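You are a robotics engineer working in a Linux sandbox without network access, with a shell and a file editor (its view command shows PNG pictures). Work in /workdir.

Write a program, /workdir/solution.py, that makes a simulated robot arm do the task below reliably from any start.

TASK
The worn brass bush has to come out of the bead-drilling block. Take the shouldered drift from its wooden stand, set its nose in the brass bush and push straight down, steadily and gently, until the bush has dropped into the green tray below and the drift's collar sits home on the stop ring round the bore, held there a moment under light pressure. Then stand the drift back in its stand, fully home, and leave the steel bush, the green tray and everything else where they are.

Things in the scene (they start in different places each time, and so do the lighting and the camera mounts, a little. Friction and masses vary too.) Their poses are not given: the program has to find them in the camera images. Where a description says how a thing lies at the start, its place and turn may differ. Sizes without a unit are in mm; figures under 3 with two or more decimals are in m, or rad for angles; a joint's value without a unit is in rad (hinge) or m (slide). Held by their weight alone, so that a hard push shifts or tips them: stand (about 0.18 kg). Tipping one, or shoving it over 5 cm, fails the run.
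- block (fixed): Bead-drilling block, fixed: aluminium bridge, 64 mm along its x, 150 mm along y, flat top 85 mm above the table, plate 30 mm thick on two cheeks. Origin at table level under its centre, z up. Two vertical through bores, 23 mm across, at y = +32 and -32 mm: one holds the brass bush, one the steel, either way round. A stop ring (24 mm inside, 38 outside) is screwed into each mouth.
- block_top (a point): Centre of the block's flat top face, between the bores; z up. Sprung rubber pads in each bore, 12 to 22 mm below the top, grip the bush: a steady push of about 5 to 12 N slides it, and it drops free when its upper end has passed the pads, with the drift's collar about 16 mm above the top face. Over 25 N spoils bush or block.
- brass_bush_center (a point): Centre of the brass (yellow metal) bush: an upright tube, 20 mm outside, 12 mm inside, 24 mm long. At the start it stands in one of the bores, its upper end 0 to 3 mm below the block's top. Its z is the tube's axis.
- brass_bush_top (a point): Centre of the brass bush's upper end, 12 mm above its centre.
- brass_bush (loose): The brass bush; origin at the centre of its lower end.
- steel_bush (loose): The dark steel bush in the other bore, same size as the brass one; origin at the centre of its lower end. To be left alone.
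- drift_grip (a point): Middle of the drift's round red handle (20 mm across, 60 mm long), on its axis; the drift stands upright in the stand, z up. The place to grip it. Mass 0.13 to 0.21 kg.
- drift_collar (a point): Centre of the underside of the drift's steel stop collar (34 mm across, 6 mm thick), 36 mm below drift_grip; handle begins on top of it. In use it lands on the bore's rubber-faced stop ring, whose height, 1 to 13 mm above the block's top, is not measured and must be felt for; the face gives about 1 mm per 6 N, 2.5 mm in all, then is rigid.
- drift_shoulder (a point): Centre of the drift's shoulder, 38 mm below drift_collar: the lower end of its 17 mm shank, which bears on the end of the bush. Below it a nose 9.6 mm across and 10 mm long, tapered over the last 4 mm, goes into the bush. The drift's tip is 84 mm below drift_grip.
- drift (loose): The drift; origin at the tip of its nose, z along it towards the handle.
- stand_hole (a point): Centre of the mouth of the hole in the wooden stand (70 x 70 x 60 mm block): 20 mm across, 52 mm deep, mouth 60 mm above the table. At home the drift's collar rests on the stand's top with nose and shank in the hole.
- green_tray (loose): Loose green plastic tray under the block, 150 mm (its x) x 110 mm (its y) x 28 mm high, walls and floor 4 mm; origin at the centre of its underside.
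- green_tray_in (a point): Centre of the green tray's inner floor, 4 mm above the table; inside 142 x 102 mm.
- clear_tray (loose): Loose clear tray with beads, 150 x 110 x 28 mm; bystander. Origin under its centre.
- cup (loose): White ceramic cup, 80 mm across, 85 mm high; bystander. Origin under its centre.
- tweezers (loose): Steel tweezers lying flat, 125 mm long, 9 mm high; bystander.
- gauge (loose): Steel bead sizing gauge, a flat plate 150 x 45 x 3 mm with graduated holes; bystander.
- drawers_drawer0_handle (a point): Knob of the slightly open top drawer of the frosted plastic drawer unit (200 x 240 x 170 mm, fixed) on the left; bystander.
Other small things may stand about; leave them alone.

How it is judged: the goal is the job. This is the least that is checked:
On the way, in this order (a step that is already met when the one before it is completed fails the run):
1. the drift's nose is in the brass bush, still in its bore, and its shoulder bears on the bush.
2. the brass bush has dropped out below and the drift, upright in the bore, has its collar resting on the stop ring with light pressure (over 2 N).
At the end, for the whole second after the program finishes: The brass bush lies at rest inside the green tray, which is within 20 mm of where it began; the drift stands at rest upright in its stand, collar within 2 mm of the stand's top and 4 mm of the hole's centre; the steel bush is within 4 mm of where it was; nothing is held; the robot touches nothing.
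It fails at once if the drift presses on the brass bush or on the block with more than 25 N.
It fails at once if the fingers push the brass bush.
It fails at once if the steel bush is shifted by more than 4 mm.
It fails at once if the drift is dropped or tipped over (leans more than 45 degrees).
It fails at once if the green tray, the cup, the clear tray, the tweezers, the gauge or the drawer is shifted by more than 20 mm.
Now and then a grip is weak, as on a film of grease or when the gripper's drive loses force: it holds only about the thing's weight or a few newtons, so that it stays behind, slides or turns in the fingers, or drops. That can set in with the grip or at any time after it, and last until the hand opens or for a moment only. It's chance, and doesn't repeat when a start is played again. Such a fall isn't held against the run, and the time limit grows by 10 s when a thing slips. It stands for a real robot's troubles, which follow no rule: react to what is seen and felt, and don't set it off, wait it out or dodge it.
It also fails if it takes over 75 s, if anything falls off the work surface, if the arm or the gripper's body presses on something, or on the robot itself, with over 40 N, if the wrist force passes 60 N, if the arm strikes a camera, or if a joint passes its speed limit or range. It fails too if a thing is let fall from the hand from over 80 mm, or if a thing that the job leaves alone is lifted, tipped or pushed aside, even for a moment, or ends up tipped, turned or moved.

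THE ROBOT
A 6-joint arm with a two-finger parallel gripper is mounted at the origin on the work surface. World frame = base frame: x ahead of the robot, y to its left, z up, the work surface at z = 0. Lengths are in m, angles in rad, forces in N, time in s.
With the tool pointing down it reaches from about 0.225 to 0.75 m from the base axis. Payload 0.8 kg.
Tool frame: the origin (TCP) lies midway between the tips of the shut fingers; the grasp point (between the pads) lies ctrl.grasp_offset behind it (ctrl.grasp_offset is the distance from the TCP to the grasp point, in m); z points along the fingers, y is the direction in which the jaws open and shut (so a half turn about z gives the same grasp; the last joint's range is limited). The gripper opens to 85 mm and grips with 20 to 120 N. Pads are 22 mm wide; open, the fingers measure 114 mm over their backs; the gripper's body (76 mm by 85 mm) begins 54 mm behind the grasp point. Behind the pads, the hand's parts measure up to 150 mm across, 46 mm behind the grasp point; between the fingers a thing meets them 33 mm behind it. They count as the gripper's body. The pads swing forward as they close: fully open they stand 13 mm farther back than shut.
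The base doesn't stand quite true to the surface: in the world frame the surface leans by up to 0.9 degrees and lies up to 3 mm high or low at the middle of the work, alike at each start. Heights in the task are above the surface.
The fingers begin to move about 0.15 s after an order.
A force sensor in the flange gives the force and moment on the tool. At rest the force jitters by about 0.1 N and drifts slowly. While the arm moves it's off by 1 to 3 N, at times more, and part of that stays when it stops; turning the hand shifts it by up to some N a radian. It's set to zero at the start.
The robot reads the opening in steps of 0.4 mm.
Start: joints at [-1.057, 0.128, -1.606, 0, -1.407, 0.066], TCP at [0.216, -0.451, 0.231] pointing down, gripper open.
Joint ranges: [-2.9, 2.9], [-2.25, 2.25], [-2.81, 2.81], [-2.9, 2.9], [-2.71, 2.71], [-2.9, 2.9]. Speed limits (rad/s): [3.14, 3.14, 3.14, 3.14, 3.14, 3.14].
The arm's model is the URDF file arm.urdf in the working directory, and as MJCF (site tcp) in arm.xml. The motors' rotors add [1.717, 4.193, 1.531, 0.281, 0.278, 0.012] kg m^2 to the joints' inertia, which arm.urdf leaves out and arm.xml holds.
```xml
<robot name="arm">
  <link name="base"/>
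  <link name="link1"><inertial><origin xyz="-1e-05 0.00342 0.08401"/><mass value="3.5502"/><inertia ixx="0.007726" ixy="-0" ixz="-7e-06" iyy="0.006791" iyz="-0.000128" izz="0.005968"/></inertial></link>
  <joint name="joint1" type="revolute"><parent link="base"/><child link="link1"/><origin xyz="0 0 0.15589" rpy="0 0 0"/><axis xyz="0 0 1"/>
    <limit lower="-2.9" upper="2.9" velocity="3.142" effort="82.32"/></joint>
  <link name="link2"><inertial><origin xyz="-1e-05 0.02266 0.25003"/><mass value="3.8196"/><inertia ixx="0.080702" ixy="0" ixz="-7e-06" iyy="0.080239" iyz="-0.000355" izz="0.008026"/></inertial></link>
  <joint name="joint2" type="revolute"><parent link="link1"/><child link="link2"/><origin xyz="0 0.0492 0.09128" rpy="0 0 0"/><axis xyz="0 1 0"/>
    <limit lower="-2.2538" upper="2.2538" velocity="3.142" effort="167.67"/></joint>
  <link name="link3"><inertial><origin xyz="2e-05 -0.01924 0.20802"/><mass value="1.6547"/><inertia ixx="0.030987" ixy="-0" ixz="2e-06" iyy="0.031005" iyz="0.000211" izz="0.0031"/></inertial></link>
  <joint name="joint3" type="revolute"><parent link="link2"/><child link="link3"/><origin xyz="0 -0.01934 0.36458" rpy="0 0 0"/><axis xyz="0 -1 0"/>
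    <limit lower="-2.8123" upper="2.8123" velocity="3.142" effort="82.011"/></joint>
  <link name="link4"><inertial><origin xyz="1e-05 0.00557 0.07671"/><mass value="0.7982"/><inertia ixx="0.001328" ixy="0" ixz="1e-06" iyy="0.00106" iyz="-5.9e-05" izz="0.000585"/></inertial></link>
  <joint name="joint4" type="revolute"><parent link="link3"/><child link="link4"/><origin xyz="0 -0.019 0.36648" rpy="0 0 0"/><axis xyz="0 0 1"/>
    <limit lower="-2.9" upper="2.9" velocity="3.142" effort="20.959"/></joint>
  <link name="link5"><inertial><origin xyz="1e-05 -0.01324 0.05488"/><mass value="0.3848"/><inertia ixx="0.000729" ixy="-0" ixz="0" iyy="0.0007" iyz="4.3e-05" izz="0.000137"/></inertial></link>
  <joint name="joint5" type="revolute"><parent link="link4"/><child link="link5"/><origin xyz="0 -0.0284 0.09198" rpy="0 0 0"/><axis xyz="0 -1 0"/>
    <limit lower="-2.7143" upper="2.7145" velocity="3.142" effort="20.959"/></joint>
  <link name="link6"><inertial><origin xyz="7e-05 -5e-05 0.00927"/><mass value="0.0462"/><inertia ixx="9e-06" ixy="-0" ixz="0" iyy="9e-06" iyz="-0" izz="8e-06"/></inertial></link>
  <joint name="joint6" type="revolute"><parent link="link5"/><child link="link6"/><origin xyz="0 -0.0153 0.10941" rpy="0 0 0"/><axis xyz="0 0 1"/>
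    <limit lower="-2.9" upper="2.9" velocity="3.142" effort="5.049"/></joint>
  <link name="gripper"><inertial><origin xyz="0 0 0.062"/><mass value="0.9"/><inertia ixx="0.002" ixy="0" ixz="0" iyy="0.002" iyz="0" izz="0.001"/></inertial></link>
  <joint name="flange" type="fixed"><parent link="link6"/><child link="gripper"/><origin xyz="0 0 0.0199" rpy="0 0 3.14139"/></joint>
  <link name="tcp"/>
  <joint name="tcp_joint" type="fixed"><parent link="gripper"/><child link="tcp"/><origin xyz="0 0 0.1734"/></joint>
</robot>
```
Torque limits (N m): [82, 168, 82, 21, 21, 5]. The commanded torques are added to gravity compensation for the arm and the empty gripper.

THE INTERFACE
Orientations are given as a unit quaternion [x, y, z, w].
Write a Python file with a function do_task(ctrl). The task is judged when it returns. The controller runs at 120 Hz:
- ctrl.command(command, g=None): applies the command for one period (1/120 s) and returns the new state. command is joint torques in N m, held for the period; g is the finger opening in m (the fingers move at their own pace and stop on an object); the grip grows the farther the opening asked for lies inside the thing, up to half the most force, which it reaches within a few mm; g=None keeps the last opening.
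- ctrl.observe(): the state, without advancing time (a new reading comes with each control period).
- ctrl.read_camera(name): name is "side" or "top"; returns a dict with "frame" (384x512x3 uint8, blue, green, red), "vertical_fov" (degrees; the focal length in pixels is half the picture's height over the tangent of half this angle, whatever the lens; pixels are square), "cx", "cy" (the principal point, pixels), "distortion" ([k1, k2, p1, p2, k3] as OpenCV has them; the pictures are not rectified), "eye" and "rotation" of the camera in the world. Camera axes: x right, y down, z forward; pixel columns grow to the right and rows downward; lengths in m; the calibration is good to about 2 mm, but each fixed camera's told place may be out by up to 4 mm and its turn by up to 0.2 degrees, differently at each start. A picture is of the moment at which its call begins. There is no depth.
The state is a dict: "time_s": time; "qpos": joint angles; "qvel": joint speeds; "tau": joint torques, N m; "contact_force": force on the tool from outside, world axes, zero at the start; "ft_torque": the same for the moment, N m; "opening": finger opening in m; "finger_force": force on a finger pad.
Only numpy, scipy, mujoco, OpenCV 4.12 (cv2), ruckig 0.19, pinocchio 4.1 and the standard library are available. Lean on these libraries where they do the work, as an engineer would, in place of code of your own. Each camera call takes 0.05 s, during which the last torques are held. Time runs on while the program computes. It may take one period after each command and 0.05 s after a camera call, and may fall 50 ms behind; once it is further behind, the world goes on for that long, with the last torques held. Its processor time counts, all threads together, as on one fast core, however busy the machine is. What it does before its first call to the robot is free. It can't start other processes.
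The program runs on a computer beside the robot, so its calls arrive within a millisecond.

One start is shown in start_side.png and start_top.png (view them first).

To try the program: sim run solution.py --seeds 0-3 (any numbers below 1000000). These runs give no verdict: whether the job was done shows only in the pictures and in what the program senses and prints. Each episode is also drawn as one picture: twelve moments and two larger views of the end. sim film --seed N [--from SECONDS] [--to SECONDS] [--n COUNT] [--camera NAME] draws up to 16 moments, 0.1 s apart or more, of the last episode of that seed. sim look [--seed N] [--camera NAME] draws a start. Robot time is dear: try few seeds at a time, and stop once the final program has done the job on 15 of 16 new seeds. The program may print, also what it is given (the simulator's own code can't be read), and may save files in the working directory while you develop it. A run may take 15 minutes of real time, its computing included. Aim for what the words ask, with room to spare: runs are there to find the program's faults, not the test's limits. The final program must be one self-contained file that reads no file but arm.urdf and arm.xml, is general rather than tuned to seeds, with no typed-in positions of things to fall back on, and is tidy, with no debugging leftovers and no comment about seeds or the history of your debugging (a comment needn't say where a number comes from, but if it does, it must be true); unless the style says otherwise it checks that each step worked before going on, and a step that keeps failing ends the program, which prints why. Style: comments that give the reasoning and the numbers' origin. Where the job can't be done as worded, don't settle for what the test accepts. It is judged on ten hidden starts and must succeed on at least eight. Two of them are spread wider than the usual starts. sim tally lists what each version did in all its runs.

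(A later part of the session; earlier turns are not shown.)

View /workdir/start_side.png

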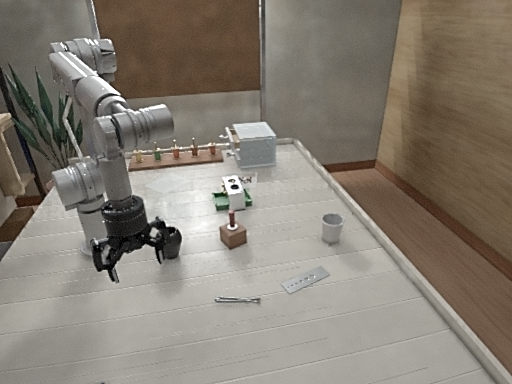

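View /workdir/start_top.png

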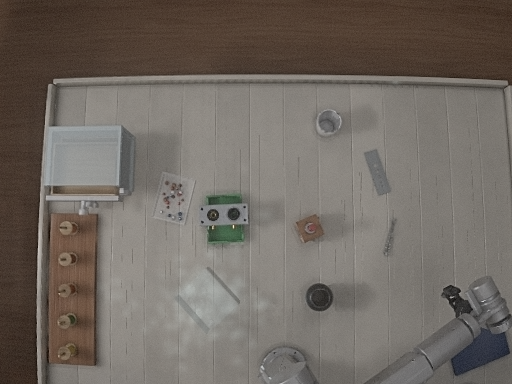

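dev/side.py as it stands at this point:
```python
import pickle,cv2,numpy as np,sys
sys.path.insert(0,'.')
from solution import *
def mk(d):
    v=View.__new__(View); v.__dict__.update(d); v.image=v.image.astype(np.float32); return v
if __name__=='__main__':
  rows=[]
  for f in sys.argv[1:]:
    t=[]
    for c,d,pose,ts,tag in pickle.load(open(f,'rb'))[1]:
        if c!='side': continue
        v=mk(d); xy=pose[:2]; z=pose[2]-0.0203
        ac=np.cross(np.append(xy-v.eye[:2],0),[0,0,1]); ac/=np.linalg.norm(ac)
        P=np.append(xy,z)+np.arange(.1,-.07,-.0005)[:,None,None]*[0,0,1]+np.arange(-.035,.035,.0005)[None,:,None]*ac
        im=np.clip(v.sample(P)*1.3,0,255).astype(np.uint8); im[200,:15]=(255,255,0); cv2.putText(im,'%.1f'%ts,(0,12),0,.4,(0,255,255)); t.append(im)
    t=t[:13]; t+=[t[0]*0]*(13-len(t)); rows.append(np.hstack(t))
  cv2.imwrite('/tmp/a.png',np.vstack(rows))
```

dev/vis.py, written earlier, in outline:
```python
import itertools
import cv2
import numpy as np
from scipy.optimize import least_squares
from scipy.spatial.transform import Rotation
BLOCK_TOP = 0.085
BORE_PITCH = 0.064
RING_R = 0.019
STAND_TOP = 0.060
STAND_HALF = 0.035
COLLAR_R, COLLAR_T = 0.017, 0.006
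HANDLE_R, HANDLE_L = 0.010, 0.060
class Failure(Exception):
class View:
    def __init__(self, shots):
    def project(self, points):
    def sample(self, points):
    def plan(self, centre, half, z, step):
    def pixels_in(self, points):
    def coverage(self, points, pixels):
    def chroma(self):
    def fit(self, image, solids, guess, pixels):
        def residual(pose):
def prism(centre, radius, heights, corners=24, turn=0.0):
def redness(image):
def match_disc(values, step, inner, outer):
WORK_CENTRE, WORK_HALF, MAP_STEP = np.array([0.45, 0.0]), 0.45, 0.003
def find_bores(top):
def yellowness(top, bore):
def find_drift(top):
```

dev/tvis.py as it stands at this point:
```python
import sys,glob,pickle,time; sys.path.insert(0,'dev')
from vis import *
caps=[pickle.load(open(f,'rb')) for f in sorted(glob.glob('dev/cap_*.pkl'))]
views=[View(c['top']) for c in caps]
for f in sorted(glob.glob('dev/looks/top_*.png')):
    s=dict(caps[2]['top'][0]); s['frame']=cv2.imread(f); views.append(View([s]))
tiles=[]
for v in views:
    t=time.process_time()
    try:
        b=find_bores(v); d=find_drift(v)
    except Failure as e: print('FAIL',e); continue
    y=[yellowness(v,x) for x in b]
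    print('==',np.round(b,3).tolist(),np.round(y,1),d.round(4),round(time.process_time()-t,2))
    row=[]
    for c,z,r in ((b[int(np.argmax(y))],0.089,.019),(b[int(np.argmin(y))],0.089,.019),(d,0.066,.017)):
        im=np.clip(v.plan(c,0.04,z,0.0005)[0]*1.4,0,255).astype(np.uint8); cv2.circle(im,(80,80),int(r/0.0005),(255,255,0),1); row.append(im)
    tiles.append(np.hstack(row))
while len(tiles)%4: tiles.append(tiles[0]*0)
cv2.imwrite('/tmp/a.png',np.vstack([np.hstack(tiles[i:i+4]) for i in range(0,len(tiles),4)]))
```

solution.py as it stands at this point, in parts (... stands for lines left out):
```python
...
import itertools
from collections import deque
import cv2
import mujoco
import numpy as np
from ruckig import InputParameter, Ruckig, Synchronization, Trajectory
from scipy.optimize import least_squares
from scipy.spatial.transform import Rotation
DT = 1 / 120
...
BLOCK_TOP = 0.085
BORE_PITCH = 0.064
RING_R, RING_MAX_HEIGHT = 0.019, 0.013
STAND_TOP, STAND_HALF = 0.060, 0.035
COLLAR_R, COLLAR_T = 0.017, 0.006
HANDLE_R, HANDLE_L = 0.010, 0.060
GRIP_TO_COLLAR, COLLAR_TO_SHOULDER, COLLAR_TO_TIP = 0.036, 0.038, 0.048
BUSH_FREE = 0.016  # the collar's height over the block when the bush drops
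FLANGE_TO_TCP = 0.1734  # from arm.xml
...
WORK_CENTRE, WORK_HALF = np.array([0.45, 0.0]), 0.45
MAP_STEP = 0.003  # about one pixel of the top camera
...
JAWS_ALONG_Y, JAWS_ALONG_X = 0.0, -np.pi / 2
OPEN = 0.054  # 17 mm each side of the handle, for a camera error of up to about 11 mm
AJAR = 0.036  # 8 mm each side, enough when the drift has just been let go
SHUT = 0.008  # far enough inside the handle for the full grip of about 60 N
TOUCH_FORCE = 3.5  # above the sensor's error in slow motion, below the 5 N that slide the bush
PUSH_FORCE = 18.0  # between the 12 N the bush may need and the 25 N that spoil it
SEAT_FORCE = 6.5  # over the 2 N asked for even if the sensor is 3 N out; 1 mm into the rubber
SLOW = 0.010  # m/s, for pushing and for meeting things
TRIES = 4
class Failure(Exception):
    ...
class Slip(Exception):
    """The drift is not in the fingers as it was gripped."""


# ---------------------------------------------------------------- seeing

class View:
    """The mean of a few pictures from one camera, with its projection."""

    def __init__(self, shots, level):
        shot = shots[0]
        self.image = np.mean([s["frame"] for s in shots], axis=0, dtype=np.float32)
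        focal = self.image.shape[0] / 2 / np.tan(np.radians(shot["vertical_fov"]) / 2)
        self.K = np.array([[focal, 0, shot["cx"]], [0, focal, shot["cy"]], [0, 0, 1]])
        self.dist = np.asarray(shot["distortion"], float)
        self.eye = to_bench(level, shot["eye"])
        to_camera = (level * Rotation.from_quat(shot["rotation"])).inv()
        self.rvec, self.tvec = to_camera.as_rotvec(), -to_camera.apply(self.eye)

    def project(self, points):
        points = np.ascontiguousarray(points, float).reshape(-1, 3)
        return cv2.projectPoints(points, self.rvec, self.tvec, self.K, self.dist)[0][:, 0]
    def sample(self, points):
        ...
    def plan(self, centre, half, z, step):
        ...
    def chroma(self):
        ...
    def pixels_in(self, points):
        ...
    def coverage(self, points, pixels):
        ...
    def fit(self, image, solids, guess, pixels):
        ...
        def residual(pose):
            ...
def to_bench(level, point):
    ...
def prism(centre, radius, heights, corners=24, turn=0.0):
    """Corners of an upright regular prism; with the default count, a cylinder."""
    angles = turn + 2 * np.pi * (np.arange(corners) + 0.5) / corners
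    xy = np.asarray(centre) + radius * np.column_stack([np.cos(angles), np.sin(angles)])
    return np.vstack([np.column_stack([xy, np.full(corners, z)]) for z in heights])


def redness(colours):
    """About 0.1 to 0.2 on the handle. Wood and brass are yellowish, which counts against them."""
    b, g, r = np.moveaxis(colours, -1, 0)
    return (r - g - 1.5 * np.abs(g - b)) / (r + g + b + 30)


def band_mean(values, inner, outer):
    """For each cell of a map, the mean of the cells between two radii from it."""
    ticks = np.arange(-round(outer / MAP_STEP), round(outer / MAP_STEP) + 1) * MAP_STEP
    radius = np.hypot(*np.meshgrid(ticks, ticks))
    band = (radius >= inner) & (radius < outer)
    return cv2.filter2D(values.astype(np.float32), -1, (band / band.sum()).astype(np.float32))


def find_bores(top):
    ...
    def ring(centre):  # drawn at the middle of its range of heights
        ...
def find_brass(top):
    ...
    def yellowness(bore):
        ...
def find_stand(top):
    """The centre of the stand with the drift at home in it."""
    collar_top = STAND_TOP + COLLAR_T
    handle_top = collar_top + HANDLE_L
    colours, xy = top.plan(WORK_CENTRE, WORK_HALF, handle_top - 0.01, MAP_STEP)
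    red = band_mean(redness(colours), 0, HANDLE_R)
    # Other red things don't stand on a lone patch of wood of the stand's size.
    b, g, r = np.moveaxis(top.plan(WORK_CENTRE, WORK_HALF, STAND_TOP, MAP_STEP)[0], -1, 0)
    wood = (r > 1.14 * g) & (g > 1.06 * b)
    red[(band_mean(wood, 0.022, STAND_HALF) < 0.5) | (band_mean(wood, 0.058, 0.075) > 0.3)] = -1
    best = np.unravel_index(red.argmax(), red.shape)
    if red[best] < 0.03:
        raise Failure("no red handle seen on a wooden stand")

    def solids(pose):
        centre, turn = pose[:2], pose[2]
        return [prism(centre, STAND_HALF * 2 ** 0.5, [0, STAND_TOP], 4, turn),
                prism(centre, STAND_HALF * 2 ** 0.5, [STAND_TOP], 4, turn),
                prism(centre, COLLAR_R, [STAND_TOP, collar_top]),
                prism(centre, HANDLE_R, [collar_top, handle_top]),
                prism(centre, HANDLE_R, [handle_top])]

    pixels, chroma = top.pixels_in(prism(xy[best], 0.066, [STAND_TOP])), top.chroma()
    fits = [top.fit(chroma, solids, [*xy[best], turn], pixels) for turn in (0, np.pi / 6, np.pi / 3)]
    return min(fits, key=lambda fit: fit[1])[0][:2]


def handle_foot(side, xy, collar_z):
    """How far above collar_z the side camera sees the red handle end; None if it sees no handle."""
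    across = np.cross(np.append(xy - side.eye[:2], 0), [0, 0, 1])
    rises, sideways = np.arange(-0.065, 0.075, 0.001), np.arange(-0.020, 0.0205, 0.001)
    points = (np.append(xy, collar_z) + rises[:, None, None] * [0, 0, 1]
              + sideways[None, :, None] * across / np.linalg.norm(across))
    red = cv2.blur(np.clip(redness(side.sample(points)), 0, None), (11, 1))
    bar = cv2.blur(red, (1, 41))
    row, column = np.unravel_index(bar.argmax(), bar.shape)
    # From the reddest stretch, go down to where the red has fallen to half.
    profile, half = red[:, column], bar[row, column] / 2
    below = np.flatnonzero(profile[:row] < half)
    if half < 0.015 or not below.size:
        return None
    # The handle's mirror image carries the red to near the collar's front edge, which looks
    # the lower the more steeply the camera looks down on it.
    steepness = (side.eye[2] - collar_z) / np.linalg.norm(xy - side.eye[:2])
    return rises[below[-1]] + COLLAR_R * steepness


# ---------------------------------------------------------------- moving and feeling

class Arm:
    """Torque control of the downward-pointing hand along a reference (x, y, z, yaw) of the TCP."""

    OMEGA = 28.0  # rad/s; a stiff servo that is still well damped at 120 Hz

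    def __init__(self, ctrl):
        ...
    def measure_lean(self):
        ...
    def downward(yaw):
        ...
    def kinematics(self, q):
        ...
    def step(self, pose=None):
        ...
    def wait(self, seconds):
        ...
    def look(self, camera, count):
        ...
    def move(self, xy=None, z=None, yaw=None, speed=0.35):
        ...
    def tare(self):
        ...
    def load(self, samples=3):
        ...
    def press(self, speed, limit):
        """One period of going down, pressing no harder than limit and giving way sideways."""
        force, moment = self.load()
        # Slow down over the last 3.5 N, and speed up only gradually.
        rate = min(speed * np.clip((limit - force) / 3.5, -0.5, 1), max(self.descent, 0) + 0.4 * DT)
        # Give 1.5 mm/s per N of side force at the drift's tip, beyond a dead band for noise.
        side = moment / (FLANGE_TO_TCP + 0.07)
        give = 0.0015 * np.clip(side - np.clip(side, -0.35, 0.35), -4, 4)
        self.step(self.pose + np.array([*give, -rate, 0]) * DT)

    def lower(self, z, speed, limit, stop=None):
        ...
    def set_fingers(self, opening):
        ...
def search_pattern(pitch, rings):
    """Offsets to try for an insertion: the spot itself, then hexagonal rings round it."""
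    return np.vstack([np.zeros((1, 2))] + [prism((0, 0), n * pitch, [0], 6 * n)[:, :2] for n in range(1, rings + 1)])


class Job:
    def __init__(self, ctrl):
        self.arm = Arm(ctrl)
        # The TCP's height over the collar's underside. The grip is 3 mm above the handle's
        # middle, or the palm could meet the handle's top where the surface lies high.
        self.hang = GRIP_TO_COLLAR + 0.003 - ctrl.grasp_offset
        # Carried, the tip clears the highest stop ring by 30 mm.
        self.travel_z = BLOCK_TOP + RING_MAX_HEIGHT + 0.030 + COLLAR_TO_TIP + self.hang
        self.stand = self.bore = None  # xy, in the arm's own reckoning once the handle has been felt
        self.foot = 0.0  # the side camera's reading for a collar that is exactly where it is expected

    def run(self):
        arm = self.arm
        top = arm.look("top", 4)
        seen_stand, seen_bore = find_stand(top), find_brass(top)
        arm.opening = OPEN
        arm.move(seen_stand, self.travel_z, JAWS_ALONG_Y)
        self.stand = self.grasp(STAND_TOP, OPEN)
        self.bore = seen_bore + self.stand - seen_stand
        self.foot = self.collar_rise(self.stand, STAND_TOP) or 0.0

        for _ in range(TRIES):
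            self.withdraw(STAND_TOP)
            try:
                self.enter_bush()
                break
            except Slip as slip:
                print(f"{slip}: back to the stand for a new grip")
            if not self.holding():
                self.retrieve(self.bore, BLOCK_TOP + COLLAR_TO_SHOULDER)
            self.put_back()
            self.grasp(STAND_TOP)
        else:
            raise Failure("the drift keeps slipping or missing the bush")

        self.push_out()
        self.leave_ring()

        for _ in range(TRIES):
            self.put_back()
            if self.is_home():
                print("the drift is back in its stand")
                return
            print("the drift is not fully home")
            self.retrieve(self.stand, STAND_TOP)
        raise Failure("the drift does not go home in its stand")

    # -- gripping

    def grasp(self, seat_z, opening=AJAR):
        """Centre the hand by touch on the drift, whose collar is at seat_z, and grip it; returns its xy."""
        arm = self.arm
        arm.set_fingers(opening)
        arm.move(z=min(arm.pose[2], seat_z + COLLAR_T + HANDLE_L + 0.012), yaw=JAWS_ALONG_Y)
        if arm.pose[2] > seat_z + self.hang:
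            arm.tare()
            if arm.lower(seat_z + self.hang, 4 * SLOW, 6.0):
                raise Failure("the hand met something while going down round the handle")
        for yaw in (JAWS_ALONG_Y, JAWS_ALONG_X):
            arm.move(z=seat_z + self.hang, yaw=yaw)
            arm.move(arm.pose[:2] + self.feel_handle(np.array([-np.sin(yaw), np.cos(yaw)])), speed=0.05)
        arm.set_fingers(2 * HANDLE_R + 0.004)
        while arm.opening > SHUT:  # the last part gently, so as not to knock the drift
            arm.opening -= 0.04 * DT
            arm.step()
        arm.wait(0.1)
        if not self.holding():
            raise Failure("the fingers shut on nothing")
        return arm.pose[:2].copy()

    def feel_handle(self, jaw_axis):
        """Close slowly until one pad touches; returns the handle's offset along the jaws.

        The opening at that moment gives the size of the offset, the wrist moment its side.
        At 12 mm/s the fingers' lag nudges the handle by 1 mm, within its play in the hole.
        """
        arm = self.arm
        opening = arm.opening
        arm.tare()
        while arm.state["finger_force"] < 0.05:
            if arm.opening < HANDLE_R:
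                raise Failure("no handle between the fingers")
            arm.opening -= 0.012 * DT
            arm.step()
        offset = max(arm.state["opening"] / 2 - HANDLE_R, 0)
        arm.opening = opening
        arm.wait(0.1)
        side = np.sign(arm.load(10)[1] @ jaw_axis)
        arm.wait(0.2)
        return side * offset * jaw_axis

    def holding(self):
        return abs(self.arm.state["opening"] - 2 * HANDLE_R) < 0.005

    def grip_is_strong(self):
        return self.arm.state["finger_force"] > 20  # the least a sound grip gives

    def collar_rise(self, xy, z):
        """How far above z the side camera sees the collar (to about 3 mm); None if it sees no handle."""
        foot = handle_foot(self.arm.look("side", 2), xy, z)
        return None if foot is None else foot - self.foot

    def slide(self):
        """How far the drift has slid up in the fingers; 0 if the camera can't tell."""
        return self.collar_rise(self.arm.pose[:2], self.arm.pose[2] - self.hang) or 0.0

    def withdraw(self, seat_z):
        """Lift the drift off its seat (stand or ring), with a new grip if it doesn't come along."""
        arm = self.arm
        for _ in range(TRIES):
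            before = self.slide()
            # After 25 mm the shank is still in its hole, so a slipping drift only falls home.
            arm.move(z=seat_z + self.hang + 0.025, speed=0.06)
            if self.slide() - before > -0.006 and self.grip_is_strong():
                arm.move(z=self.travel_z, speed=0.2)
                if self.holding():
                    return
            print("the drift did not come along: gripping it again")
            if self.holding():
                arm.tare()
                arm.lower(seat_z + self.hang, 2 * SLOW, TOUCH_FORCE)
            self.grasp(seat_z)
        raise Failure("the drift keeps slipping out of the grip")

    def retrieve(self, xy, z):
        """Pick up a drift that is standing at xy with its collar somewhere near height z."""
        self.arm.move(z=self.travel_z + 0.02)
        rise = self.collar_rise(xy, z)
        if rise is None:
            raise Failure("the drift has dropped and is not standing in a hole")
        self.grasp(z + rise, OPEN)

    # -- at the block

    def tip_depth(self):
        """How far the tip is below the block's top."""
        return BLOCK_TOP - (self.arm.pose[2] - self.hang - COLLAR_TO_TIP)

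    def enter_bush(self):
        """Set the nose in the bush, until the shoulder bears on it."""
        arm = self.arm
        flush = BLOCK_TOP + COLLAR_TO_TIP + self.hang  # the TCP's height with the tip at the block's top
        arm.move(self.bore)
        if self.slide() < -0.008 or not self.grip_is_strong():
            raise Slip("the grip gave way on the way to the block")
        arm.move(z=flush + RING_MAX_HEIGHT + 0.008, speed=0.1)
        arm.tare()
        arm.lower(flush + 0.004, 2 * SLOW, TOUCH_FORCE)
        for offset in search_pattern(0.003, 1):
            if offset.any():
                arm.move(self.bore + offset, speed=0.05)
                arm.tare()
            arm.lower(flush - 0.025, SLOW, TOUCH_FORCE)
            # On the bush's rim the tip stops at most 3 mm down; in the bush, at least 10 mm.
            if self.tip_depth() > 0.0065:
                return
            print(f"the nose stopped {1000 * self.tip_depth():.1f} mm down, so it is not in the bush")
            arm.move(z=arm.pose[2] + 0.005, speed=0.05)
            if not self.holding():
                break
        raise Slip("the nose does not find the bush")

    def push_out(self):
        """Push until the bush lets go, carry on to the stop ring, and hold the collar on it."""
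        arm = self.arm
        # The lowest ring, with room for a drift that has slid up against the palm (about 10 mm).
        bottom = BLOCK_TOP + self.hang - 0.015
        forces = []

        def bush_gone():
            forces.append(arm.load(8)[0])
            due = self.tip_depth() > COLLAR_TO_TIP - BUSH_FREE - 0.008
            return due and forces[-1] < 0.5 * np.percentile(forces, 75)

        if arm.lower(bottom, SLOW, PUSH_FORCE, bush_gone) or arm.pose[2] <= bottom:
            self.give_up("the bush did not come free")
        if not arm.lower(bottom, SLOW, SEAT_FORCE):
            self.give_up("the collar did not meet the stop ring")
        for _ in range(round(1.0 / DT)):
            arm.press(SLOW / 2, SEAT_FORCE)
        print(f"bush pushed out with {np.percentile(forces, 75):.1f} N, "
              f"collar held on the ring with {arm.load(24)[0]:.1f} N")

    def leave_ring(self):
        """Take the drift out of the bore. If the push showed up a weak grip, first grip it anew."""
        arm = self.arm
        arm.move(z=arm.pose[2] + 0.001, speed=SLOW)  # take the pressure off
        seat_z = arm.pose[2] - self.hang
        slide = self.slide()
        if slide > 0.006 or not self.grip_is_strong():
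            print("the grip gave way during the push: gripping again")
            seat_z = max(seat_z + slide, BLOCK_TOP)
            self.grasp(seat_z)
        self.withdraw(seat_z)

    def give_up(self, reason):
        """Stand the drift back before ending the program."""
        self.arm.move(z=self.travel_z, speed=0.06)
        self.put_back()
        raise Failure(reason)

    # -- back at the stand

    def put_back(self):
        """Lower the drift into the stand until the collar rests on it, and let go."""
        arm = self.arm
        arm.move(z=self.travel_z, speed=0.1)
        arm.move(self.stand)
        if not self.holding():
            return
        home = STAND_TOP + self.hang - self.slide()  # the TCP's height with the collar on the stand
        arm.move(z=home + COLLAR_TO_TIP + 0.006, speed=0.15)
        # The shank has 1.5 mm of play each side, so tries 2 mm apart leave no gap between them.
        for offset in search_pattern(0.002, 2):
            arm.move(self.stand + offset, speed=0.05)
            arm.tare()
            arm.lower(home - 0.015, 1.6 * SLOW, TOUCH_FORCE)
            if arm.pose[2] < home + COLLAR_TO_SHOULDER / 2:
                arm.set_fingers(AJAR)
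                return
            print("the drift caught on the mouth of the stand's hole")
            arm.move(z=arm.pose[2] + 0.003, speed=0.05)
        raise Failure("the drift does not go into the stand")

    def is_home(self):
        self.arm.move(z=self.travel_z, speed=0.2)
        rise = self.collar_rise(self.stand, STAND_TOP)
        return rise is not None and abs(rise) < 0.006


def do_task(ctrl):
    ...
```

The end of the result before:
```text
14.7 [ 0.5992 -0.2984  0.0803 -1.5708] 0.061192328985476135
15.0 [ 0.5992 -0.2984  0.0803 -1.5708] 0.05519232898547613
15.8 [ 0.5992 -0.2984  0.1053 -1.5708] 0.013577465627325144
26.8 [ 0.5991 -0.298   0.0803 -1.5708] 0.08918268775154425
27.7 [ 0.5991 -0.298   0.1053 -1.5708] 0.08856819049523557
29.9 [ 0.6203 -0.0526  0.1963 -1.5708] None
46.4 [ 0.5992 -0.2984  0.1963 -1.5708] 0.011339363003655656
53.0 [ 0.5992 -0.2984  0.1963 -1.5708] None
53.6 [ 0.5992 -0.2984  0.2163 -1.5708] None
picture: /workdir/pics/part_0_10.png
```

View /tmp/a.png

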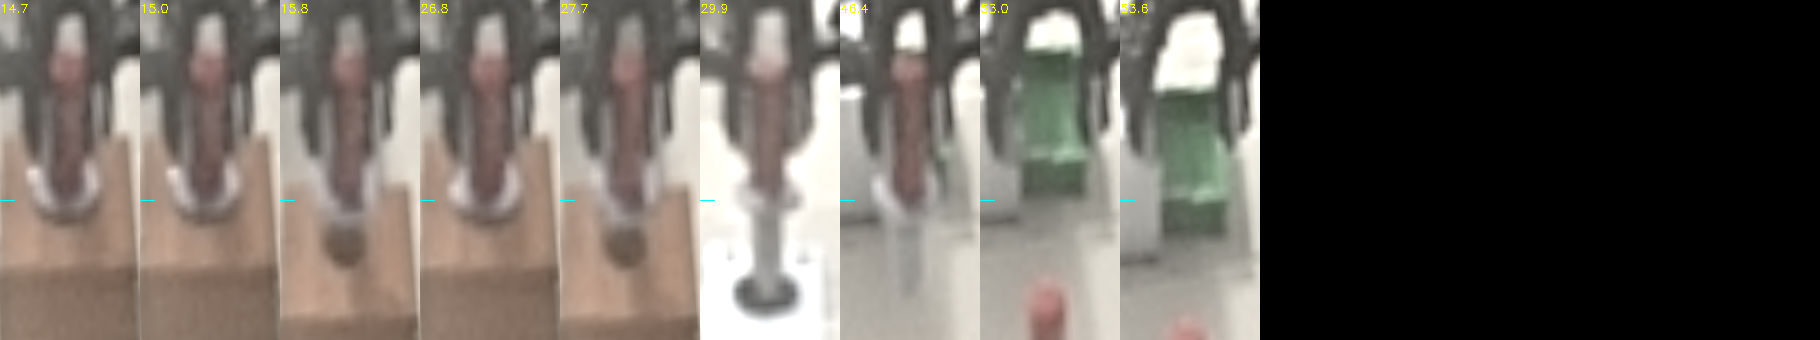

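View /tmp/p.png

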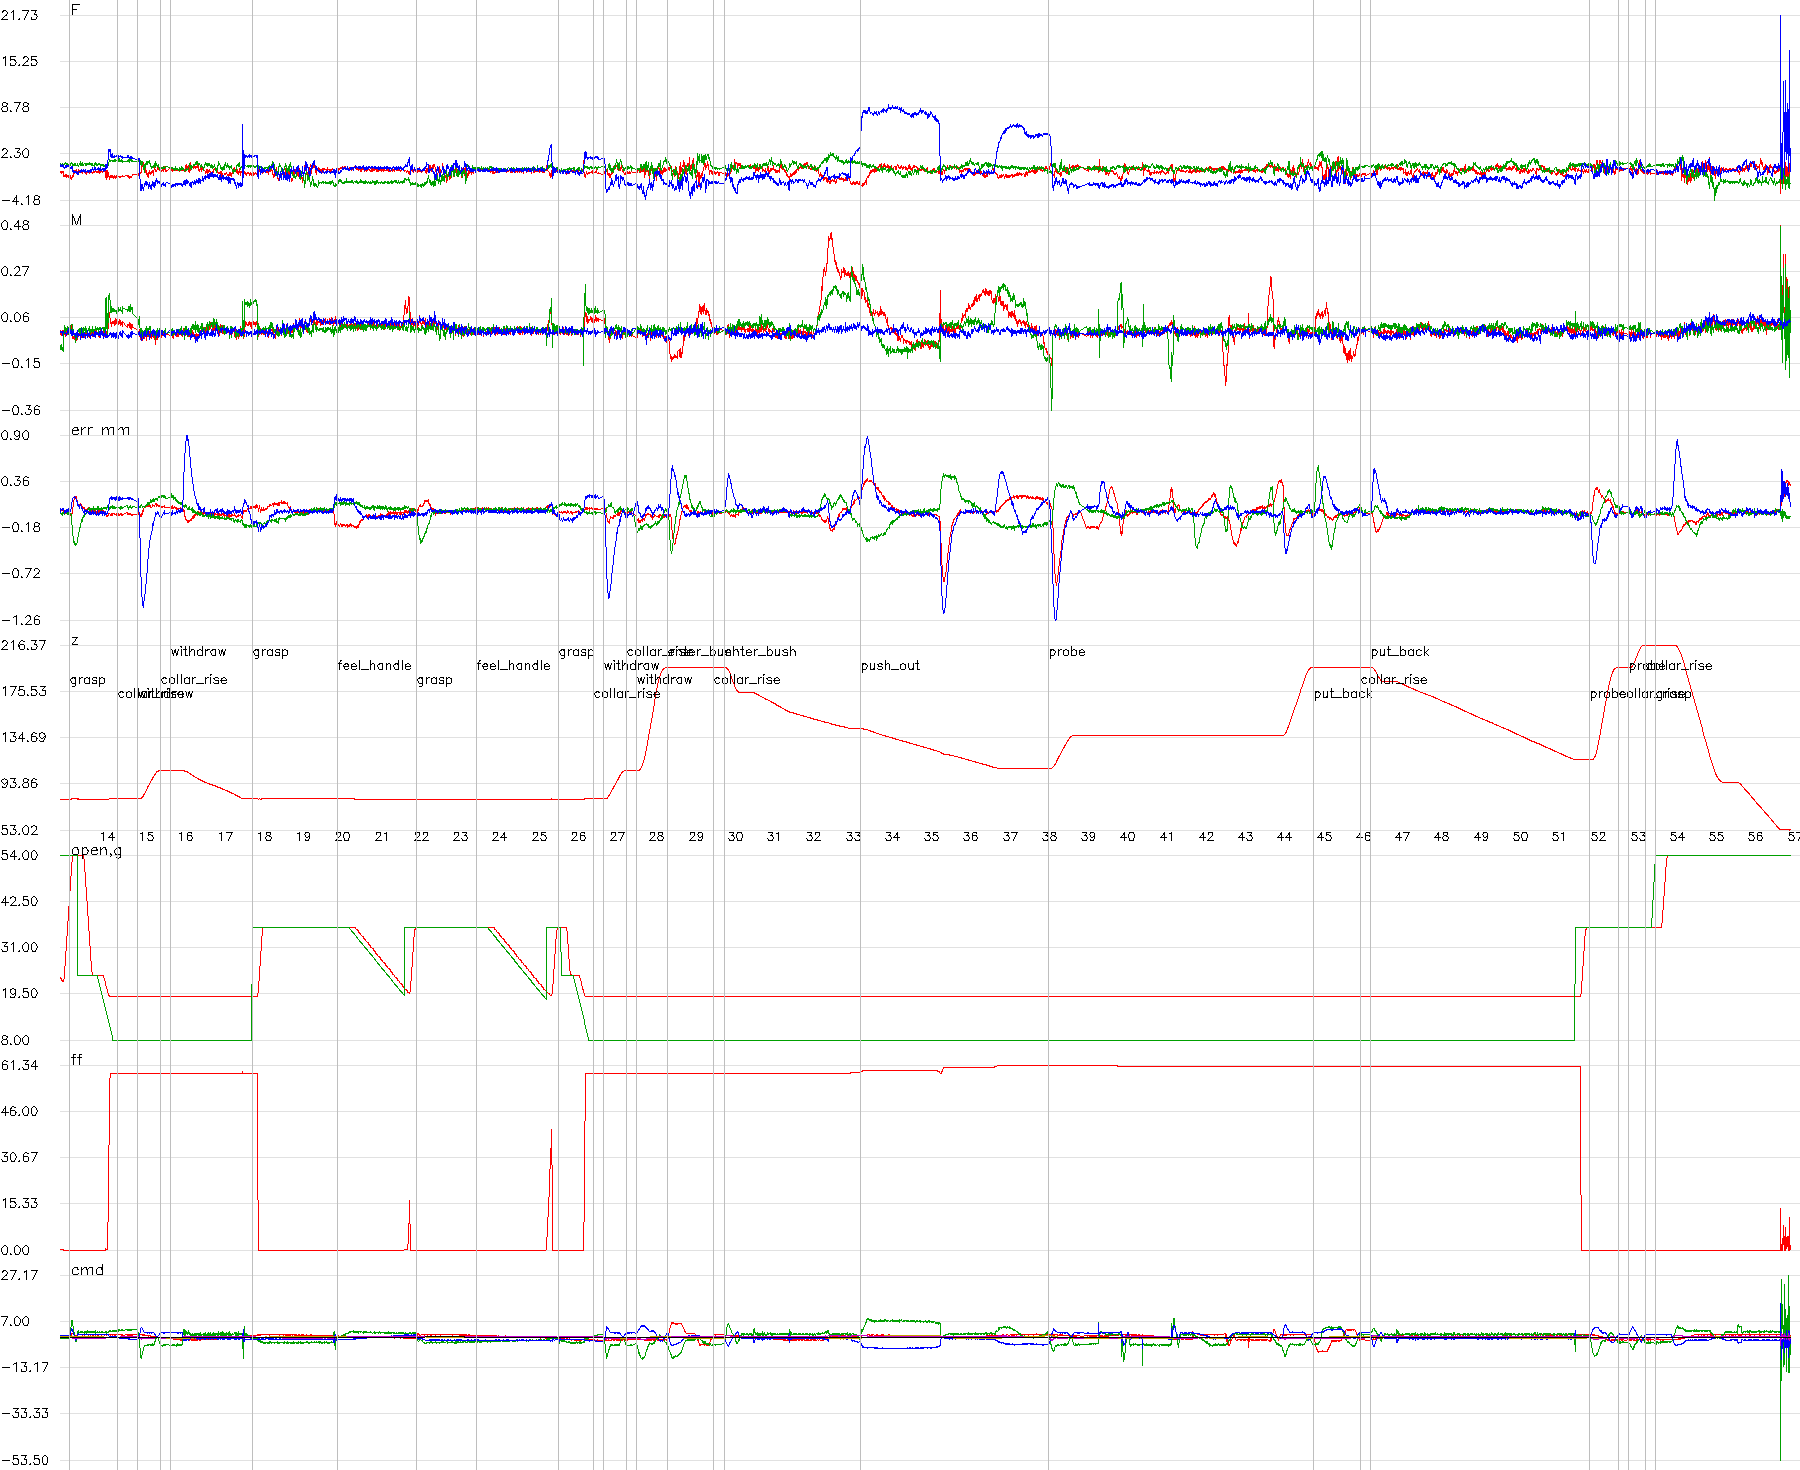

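```bash
cd /workdir; cat > dev/t3.py <<'E'
import sys,glob; sys.path.insert(0,'dev')
from side import *
np.set_printoptions(precision=1,suppress=True,linewidth=200)
def est(side,xy,z,dbg=None):
    across = np.cross(np.append(xy - side.eye[:2], 0), [0, 0, 1])
    rises, sideways = np.arange(-0.070, 0.110, 0.001), np.arange(-0.020, 0.0205, 0.001)
    points = (np.append(xy, z) + rises[:, None, None] * [0, 0, 1]+ sideways[None, :, None] * across / np.linalg.norm(across))
    b,g,r=np.moveaxis(side.sample(points),-1,0)
    red=np.clip(r-g-1.8*np.maximum(g-b,0),0,None)
    red=cv2.blur(red,(11,3))
    bar=cv2.blur(np.sqrt(red),(1,61),borderType=cv2.BORDER_CONSTANT)
    row,col=np.unravel_index(bar.argmax(),bar.shape)
    prof=red[:,col]; level=np.median(prof[max(row-30,0):row+31])
    near=np.abs(rises-rises[row])<0.045
    w=np.clip((prof/level-0.25)/0.5,0,1)*near
    if dbg is not None: dbg.append(np.clip(red[::-1]*6,0,255).astype(np.uint8))
    return (w@rises/w.sum()-0.036)*1e3, level, w.sum()
rows=[]
for f in sorted(glob.glob('dev/log_22*.pkl')):
    log,P=pickle.load(open(f,'rb')); P=[p for p in P if p[0]=='side']
    if not P: continue
    dbg=[];E=[]
    for c,d,pose,ts,tag in P:
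        held=min(log,key=lambda l:abs(l['time_s']-ts))['finger_force']>10
        E.append(est(mk(d),pose[:2],pose[2]-.0203 if held else 0.06,dbg))
    E=np.array(E); print(f[-13:-4],'%5.1f'%E[0,0],E[1:,0]-E[0,0],'lvl',E[:,1].min().round(),'len',E[:,2].min().round(),E[:,2].max().round())
    dbg=(dbg+[dbg[0]*0]*12)[:12]; rows.append(np.hstack(dbg))
rows+=[rows[0]*0]*(-len(rows)%3)
cv2.imwrite('/tmp/a.png',np.vstack([np.hstack(rows[i:i+3]) for i in range(0,len(rows),3)]))
print()
for f in sorted(glob.glob('dev/log_22*.pkl')):
    log,P=pickle.load(open(f,'rb')); T=[p[1] for p in P if p[0]=='truth']
    if not T: continue
    T=T[0]; tops=[mk(p[1]) for p in P if p[0]=='top']; top=tops[0]
    s=find_stand(top); b=find_brass(top); true=T['bore']-T['stand']
    ch=View.chroma
    def c2(self):
        bb,_,r=np.moveaxis(self.image,-1,0); l=cv2.cvtColor(self.image,cv2.COLOR_BGR2GRAY); return np.dstack([r-l,bb-l])
    View.chroma=c2; s2=find_stand(top); View.chroma=ch
    t=tops[1]; px=t.pixels_in(prism(s,.02,[.06])); s3=t.fit(t.image,lambda c:[prism(c,.01,[.06])],s,px)[0]
    # block by rings with inner bush
    px=top.pixels_in(prism(b,.0155,[.087])); b2=top.fit(top.image,lambda c:[prism(c,.01,[.0835]),prism(c,.006,[.0835])],b,px)[0]
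    print(f[-13:-4],(b-s)*1e3,'err',*[(true-(bb-ss))*1e3 for bb in (b,b2) for ss in (s,s2,s3)],'cam',(T['stand']-s)*1e3)
E
python3 dev/t3.py
```

View /tmp/a.png

```text
222955303  -5.0 [ 0.3  3.3  0.6 -0.4 -0.4  3.   0.3 -0.3] lvl 22.0 len 63.0 72.0
223025954  -9.7 [ 0.5 -1.1  2.9 -1.2 -1.1 -3.  10.7  8.6  9.1  7.3] lvl 24.0 len 61.0 73.0
223197574  -9.0 [ 0.2 -0.4  0.4 -0.4 -0.3  0.3  0.1  0.5] lvl 19.0 len 67.0 77.0
223201385   0.0 [-0.6 -0.6 -2.9 -3.9 -3.1 -1.  -0.2 -0.2] lvl 21.0 len 53.0 66.0
223207627 -10.7 [ 0.3 -1.   1.1  0.6 -0.1  5.   1.3  3.5] lvl 14.0 len 57.0 73.0
223212625  -9.6 [-0.4 -0.1 -2.  -0.6  0.1 -0.3  2.5  3.2] lvl 25.0 len 60.0 77.0
223318632 -10.4 [ 0.3 -0.4  3.4  0.2  2.5] lvl 13.0 len 73.0 78.0
223322849  -1.2 [-0.1 -0.7  0.7  0.8  1.1] lvl 17.0 len 65.0 69.0
223324093  -3.5 [ 0.3 -0.4 -2.  -1.6  2.4] lvl 15.0 len 72.0 76.0
223335396  -3.0 [-0.2 -1.8  0.3  0.4  1.6] lvl 19.0 len 73.0 77.0
223401486  -1.7 [ 0.6 -0.3  0.8 -2.5  1.6] lvl 6.0 len 65.0 72.0
223422852   2.5 [-0.4 -2.5 -2.1 -3.2 -1.5 -5.  -0.3 -0. ] lvl 6.0 len 71.0 79.0

223318632 [-26.  348.3] err [-1.1  1.4] [-1.1  2.5] [-0.2  1.8] [-0.5  5. ] [-0.5  6.1] [0.5 5.4] cam [0.5 0.3]
223322849 [-20.5 274.2] err [0.1 1.3] [0.2 2.9] [0.5 3. ] [0.6 4.4] [0.7 6. ] [1.  6.1] cam [0.8 2.2]
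223324093 [ 53.6 253.3] err [1.3 2.2] [0.3 3.3] [0.4 2.4] [0.7 1.9] [-0.3  2.9] [-0.2  2. ] cam [0.7 1.2]
223335396 [ 50.1 321.5] err [-0.9  0.5] [0.4 1.3] [0.3 1.6] [-1.1 -0.1] [0.2 0.7] [0.1 1. ] cam [ 1.4 -1.2]
223401486 [ 18.7 301.3] err [-1.   0.7] [0.3 1.3] [0.3 1. ] [1.4 3.7] [2.7 4.3] [2.7 4. ] cam [-3.3 -2.9]
223422852 [ 21.1 245.9] err [-0.8  2.3] [-0.5  3.5] [-0.1  2.2] [-1.6  1.8] [-1.3  3. ] [-0.9  1.7] cam [ 2.2 -1.8]
```

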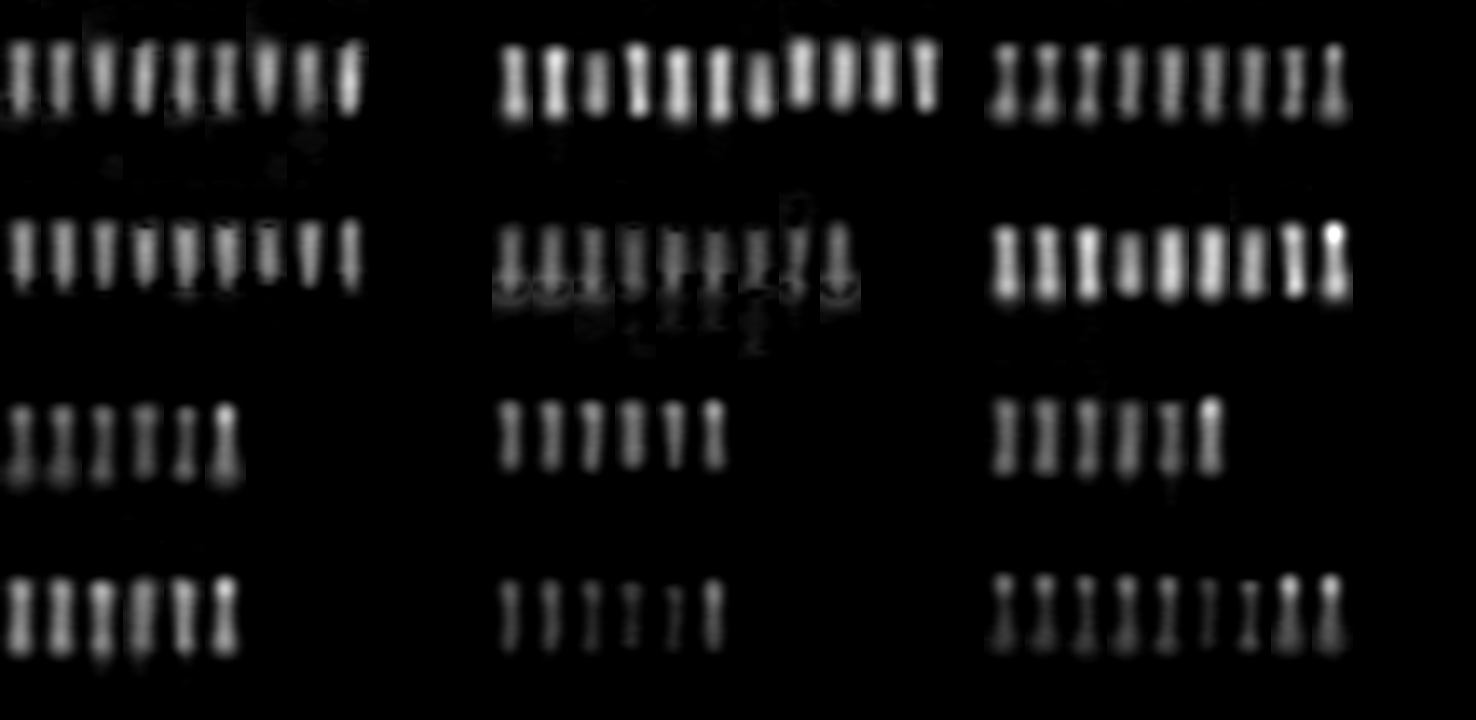

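```bash
cd /workdir; python3 - <<'E'
s=open('solution.py').read()
def rep(a,b):
    global s
    assert s.count(a)==1,a
    s=s.replace(a,b)
def between(a,b,new):
    global s
    i=s.index(a); j=s.index(b,i); s=s[:i]+new+s[j:]
rep('''-to_camera.apply(self.eye)
''','''-to_camera.apply(self.eye)
        # The bench is nearly grey and fills most of the work area: take the light's tint from it.
        tint = np.median(self.plan(WORK_CENTRE, 0.25, 0, 0.02)[0], axis=(0, 1))
        self.image *= tint.mean() / tint
''')
rep("from one camera, with its projection.","from one camera, white-balanced, with its projection.")
between('def redness','def band_mean','''def redness(colours):
    """Red in grey levels. Wood and brass are yellowish too, which counts against them."""
    b, g, r = np.moveaxis(colours, -1, 0)
    return np.maximum(r - g - 2 * np.maximum(g - b, 0), 0)


''')
rep("    if red[best] < 0.03:","    if red[best] < 8:")
between('def handle_foot','# ---------------------------------------------------------------- moving','''def handle_height(side, xy, near):
    """The height of the middle of the upright red handle at xy; None if there is none near that height."""
    across = np.cross(np.append(xy - side.eye[:2], 0), [0, 0, 1])
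    across /= np.linalg.norm(across)
    heights, sideways = near + np.arange(-0.1, 0.08, 0.001), np.arange(-0.02, 0.0205, 0.001)
    points = np.append(xy, 0) + heights[:, None, None] * [0, 0, 1] + sideways[None, :, None] * across
    red = cv2.blur(redness(side.sample(points)), (11, 3))
    # Look for a bar of the handle's length; the root keeps a small bright spot from winning.
    bar = cv2.blur(np.sqrt(np.maximum(red, 0)), (1, 61), borderType=cv2.BORDER_CONSTANT)
    row, column = np.unravel_index(bar.argmax(), bar.shape)
    level = np.median(red[max(row - 30, 0):row + 31, column])
    if level < 4:
        return None
    # Glare and shade vary along the handle, so every row that is clearly red counts the same.
    weights = np.clip(2 * red[:, column] / level - 0.5, 0, 1) * (np.abs(heights - heights[row]) < 0.045)
    return np.average(heights, weights=weights)


''')
rep("        self.foot = 0.0  # the side camera's reading for a collar that is exactly where it is expected",
    "        self.side_error = 0.0  # the side camera's error in height, taken with the drift at home")
rep("self.foot = self.collar_rise(self.stand, STAND_TOP) or 0.0","self.side_error = self.collar_rise(self.stand, STAND_TOP) or 0.0")
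between('''        for _ in range(TRIES):
            self.put_back()''','    # -- gripping','''        self.put_back()
        if not self.is_home():
            print("the drift is not seen at home: standing it in once more")
            self.retrieve(self.stand, STAND_TOP)
            self.put_back()
            if not self.is_home():
                raise Failure("the drift is not seen at home in its stand")
        print("the drift is back in its stand")

''')
rep("self.retrieve(self.bore, BLOCK_TOP + COLLAR_TO_SHOULDER)","self.retrieve(self.bore, BLOCK_TOP + BUSH_FREE)")
rep('''            if arm.lower(seat_z + self.hang, 4 * SLOW, 6.0):
                raise''','''            arm.lower(seat_z + self.hang, 3 * SLOW, PUSH_FORCE, lambda: arm.load()[0] > 5)
            if arm.pose[2] > seat_z + self.hang:
                arm.move(z=self.travel_z, speed=0.1)
                raise''')
between('    def collar_rise','    # -- at the block','''    def collar_rise(self, xy, z):
        """How far above z the side camera has the collar (to about 5 mm); None if it sees no handle."""
        middle = handle_height(self.arm.look("side", 2), xy, z + GRIP_TO_COLLAR)
        return None if middle is None else middle - GRIP_TO_COLLAR - z - self.side_error

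    def slide(self):
        """How far the drift has slid up in the fingers; 0 if the camera can't tell."""
        return self.collar_rise(self.arm.pose[:2], self.arm.pose[2] - self.hang) or 0.0

    def withdraw(self, seat_z):
        """Lift the drift off its seat (stand or ring), with a new grip if it doesn't come along."""
        arm = self.arm
        for _ in range(TRIES):
            before = self.slide()
            # A first check after 25 mm, with the shank still in its hole, where a slip does no harm.
            for z, speed in ((seat_z + self.hang + 0.025, 0.05), (self.travel_z, 0.15)):
                arm.move(z=z, speed=speed)
                if not (self.holding() and self.grip_is_strong() and self.slide() - before > -SLIDE_SEEN):
                    break
            else:
                return
            print("the drift did not come along: gripping it again")
            if self.holding():
                self.set_down(arm.pose[:2].copy(), seat_z)
            self.grasp(seat_z)
        raise Failure("the drift keeps slipping out of the grip")

    def set_down(self, xy, seat_z):
        """Lower the drift into the hole at xy until the collar is felt to rest on its seat, and let go."""
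        arm = self.arm
        home = seat_z + self.hang
        # The shoulder catching on the hole's mouth stops the hand 38 mm higher than the collar does.
        caught = home - min(self.slide(), 0) + COLLAR_TO_SHOULDER / 2
        clear = caught + COLLAR_TO_TIP - COLLAR_TO_SHOULDER / 2 + SLIDE_SEEN
        arm.move(z=min(arm.pose[2], clear), speed=0.15)
        # The shank has 1.5 mm of play each side in the stand: tries 2 mm apart leave no gap.
        for offset in search_pattern(0.002, 2):
            arm.move(xy + offset, speed=0.05)
            arm.tare()
            met = arm.lower(home - OVERTRAVEL, 1.6 * SLOW, TOUCH_FORCE, lambda: not self.holding())
            if not self.holding() or (met and arm.pose[2] < caught):
                arm.set_fingers(AJAR)
                return
            if not met:
                raise Failure("the collar did not meet its seat")
            print("the drift caught on the mouth of the hole")
            arm.move(z=arm.pose[2] + 0.003, speed=0.05)
        raise Failure("the drift does not go into the hole")

    def retrieve(self, xy, lowest):
        """Grip a drift that is standing at xy with its collar at the given height or above."""
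        self.arm.move(z=self.travel_z + 0.02)
        rise = self.collar_rise(xy, lowest)
        if rise is None or rise < -2 * SLIDE_SEEN:
            raise Failure("the drift has dropped and is not standing in a hole")
        self.grasp(lowest + max(rise, 0), OPEN)

''')
between('''        if self.slide() < -0.008 or''','    def push_out','''        if not (self.holding() and self.grip_is_strong()) or self.slide() < -1.5 * SLIDE_SEEN:
            raise Slip("the grip gave way on the way to the block")
        arm.move(z=flush + RING_MAX_HEIGHT + SLIDE_SEEN, speed=0.1)
        arm.tare()
        arm.lower(flush + 0.004, 1.6 * SLOW, TOUCH_FORCE)
        for offset in search_pattern(0.003, 1):
            if offset.any():
                arm.move(self.bore + offset, speed=0.05)
                arm.tare()
            arm.lower(flush - 0.025, SLOW, TOUCH_FORCE)
            # On the bush's rim the tip stops 0 to 3 mm down; in the bush, at least 10 mm.
            depth = self.tip_depth()
            if depth > 0.0065 and self.holding():
                return
            print(f"the nose stopped {1000 * depth:.1f} mm down, so it is not in the bush")
            if depth < -0.003 or not self.holding():
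                raise Slip("the drift has moved in the fingers")
            arm.move(z=arm.pose[2] + 0.005, speed=0.05)
        raise Slip("the nose does not find the bush")

''')
rep('''        # The lowest ring, with room for a drift that has slid up against the palm (about 10 mm).
        bottom = BLOCK_TOP + self.hang - 0.015
''','''        bottom = BLOCK_TOP + self.hang - OVERTRAVEL
''')
rep('''        seat_z = arm.pose[2] - self.hang
        slide = self.slide()
        if slide > 0.006 or not self.grip_is_strong():''','''        seat_z = arm.pose[2] - self.hang
        slide = self.slide()
        # A collar reckoned below the block's top can only mean that the drift has slid up.
        if slide > 0.006 or seat_z < BLOCK_TOP - 0.001 or not self.grip_is_strong():''')
rep("seat_z = max(seat_z + slide, BLOCK_TOP)","seat_z = np.clip(seat_z + slide, BLOCK_TOP, BLOCK_TOP + RING_MAX_HEIGHT)")
rep('''        self.arm.move(z=self.travel_z, speed=0.06)
        self.put_back()
        raise''','''        self.put_back()
        self.arm.move(z=self.travel_z, speed=0.2)
        raise''')
between('    def put_back','    def is_home','''    def put_back(self):
        self.arm.move(z=self.travel_z, speed=0.1)
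        self.arm.move(self.stand)
        if self.holding():
            self.set_down(self.stand, STAND_TOP)

''')
rep("abs(rise) < 0.006","abs(rise) < SLIDE_SEEN")
rep('''TRIES = 4
''','''SLIDE_SEEN = 0.008  # a slide in the fingers that stands out from the side camera's 5 mm of error
OVERTRAVEL = 0.018  # a loose drift slides up about 10 mm to the palm, so feel that far and more
TRIES = 4
''')
rep("np.clip((limit - force) / 3.5, -0.5, 1), max(self.descent, 0) + 0.4 * DT)","np.clip((limit - force) / 3.5, -0.4, 1), self.descent + 0.4 * DT)")
open('solution.py','w').write(s)
E
cat > dev/t4.py <<'E'
import sys,glob; sys.path.insert(0,'dev')
from side import *
import solution as S
np.set_printoptions(precision=1,suppress=True,linewidth=200)
def wb(v):
    t=np.median(v.plan(WORK_CENTRE,.25,0,.02)[0],axis=(0,1)); v.image*=t.mean()/t; return v
for f in sorted(glob.glob('dev/log_22*.pkl')):
    log,P=pickle.load(open(f,'rb')); Q=[p for p in P if p[0]=='side']
    if not Q: continue
    E=[];N=[]
    for c,d,pose,ts,tag in Q:
        held=min(log,key=lambda l:abs(l['time_s']-ts))['finger_force']>10
        z=(pose[2]-.0203 if held else 0.06)+.036; v=wb(mk(d))
        E.append((handle_height(v,pose[:2],z) or np.nan)-z); N.append(handle_height(v,pose[:2]+[.06,0],z) is not None)
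    T=[p[1] for p in P if p[0]=='truth']; e=''
    if T: top=wb(mk(P[0][1])); e=(T[0]['bore']-T[0]['stand']-find_brass(top)+find_stand(top))*1e3
    print((np.array(E[1:])-E[0])*1e3,'false',sum(N),e)
caps=[pickle.load(open(f,'rb')) for f in sorted(glob.glob('dev/cap_*.pkl'))]
import vis
for f in sorted(glob.glob('dev/looks/top_*.png')):
    s=dict(caps[2]['top'][0]); s['frame']=cv2.imread(f); v=View([s],Rotation.identity()); o=vis.View([s])
    d=find_stand(v); b=find_brass(v); col,xy=v.plan(d,.03,.116,.003)
    print(f[-7:-4],(d-vis.find_drift(o))*1e3,(b-max(vis.find_bores(o),key=lambda x:vis.yellowness(o,x)))*1e3,band_mean(redness(col),0,.01).max().round(),end=' | ')
E
python3 dev/t4.py
```

```text
[ 0.7  6.9 -0.7  1.1 -0.1  5.9  1.8 -1.5] false 0 
[ 0.3 -1.5  3.1 -1.4 -1.1 -3.6 10.9  9.7  9.4  7.1] false 3 
[-0.2  0.4 -0.3 -0.1  0.1  1.4 -0.2  1.2] false 0 
[-0.5  0.  -3.1 -3.4 -2.3 -0.4  0.3 -0.2] false 0 
[-0.  -2.6  0.1 -0.6 -1.1  2.5 -1.6  2.7] false 0 
[-0.5 -0.5 -2.7  0.7  1.6 -0.   2.7  3.9] false 3 
[ 0.1 -2.   0.6 -1.1  1.9] false 0 [-1.1  1.4]
[-0.1 -0.9  0.6  1.1  1.1] false 0 [0.1 1.2]
[ 0.3 -1.2 -1.1 -0.6  2.9] false 0 [1.3 2.1]
[ 0.  -0.7  1.4  2.2  2.2] false 0 [-0.9  0.5]
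[ 0.   0.4 -1.2 -2.3  1.4] false 0 [-0.9  0.6]
[-0.6 -2.1 -2.3 -3.2 -1.5 -5.9 -0.4 -0.5] false 0 [-0.8  2.3]
100 [ 0.1 -0. ] [-0.  0.] 35.0 | 101 [0. 0.] [-0. -0.] 45.0 | 102 [ 0.  -0.1] [-0.  0.] 34.0 | 103 [ 0.1 -0.2] [-0.  0.] 46.0 | 104 [ 0. -0.] [-0.  0.] 48.0 | 105 [ 0. -0.] [0. 0.] 47.0 | 106 [ 0.  -0.2] [0. 0.] 43.0 | 107 [ 0.  -0.2] [0. 0.] 39.0 | 108 [ 0.1 -0.1] [0. 0.] 43.0 | 109 [ 0.1 -0. ] [-0.  0.] 46.0 | 110 [ 0. -0.] [0. 0.] 45.0 | 111 [ 0. -0.] [-0.  0.] 47.0 | 112 [ 0.1 -0.1] [-0.  0.] 46.0 | 113 [ 0.1 -0. ] [-0.  0.] 47.0 | 114 [ 0.1 -0. ] [-0.  0.] 38.0 | 115 [ 0.1 -0. ] [-0.  0.] 40.0 | 116 [ 0. -0.] [-0.  0.] 34.0 | 117 [ 0.1 -0.1] [-0.  0.] 44.0 | 118 [ 0.  -0.1] [0. 0.] 47.0 | 119 [ 0.  -0.1] [-0.  0.] 51.0 | 120 [ 0.1 -0.1] [0. 0.] 47.0 | 121 [ 0.  -0.2] [-0.  0.] 42.0 | 122 [ 0.  -0.1] [-0.  0.] 37.0 | 123 [ 0.1 -0.1] [-0.  0.] 54.0 | 124 [ 0.1 -0.1] [-0.  0.] 41.0 | 125 [ 0.1 -0.1] [0. 0.] 36.0 | 126 [ 0.1 -0.1] [-0.  0.] 46.0 | 127 [ 0.1 -0.1] [-0. -0.] 43.0 | 128 [ 0.1 -0. ] [0. 0.] 44.0 | 129 [ 0.1 -0.1] [0. 0.] 46.0 | 130 [ 0. -0.] [-0. -0.] 41.0 | 131 [ 0.1 -0.2] [0. 0.] 43.0 | 132 [ 0.  -0.1] [0. 0.] 45.0 | 133 [-0.  -0.1] [-0.  0.] 48.0 | 134 [ 0. -0.] [-0.  0.] 47.0 | 135 [ 0.  -0.3] [0. 0.] 45.0 | 136 [ 0.1 -0. ] [-0.  0.] 49.0 | 137 [ 0.1 -0.1] [-0.  0.] 38.0 | 138 [ 0.2 -0.1] [-0.  0.] 38.0 | 139 [ 0.1 -0.1] [-0.  0.] 42.0 |
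```

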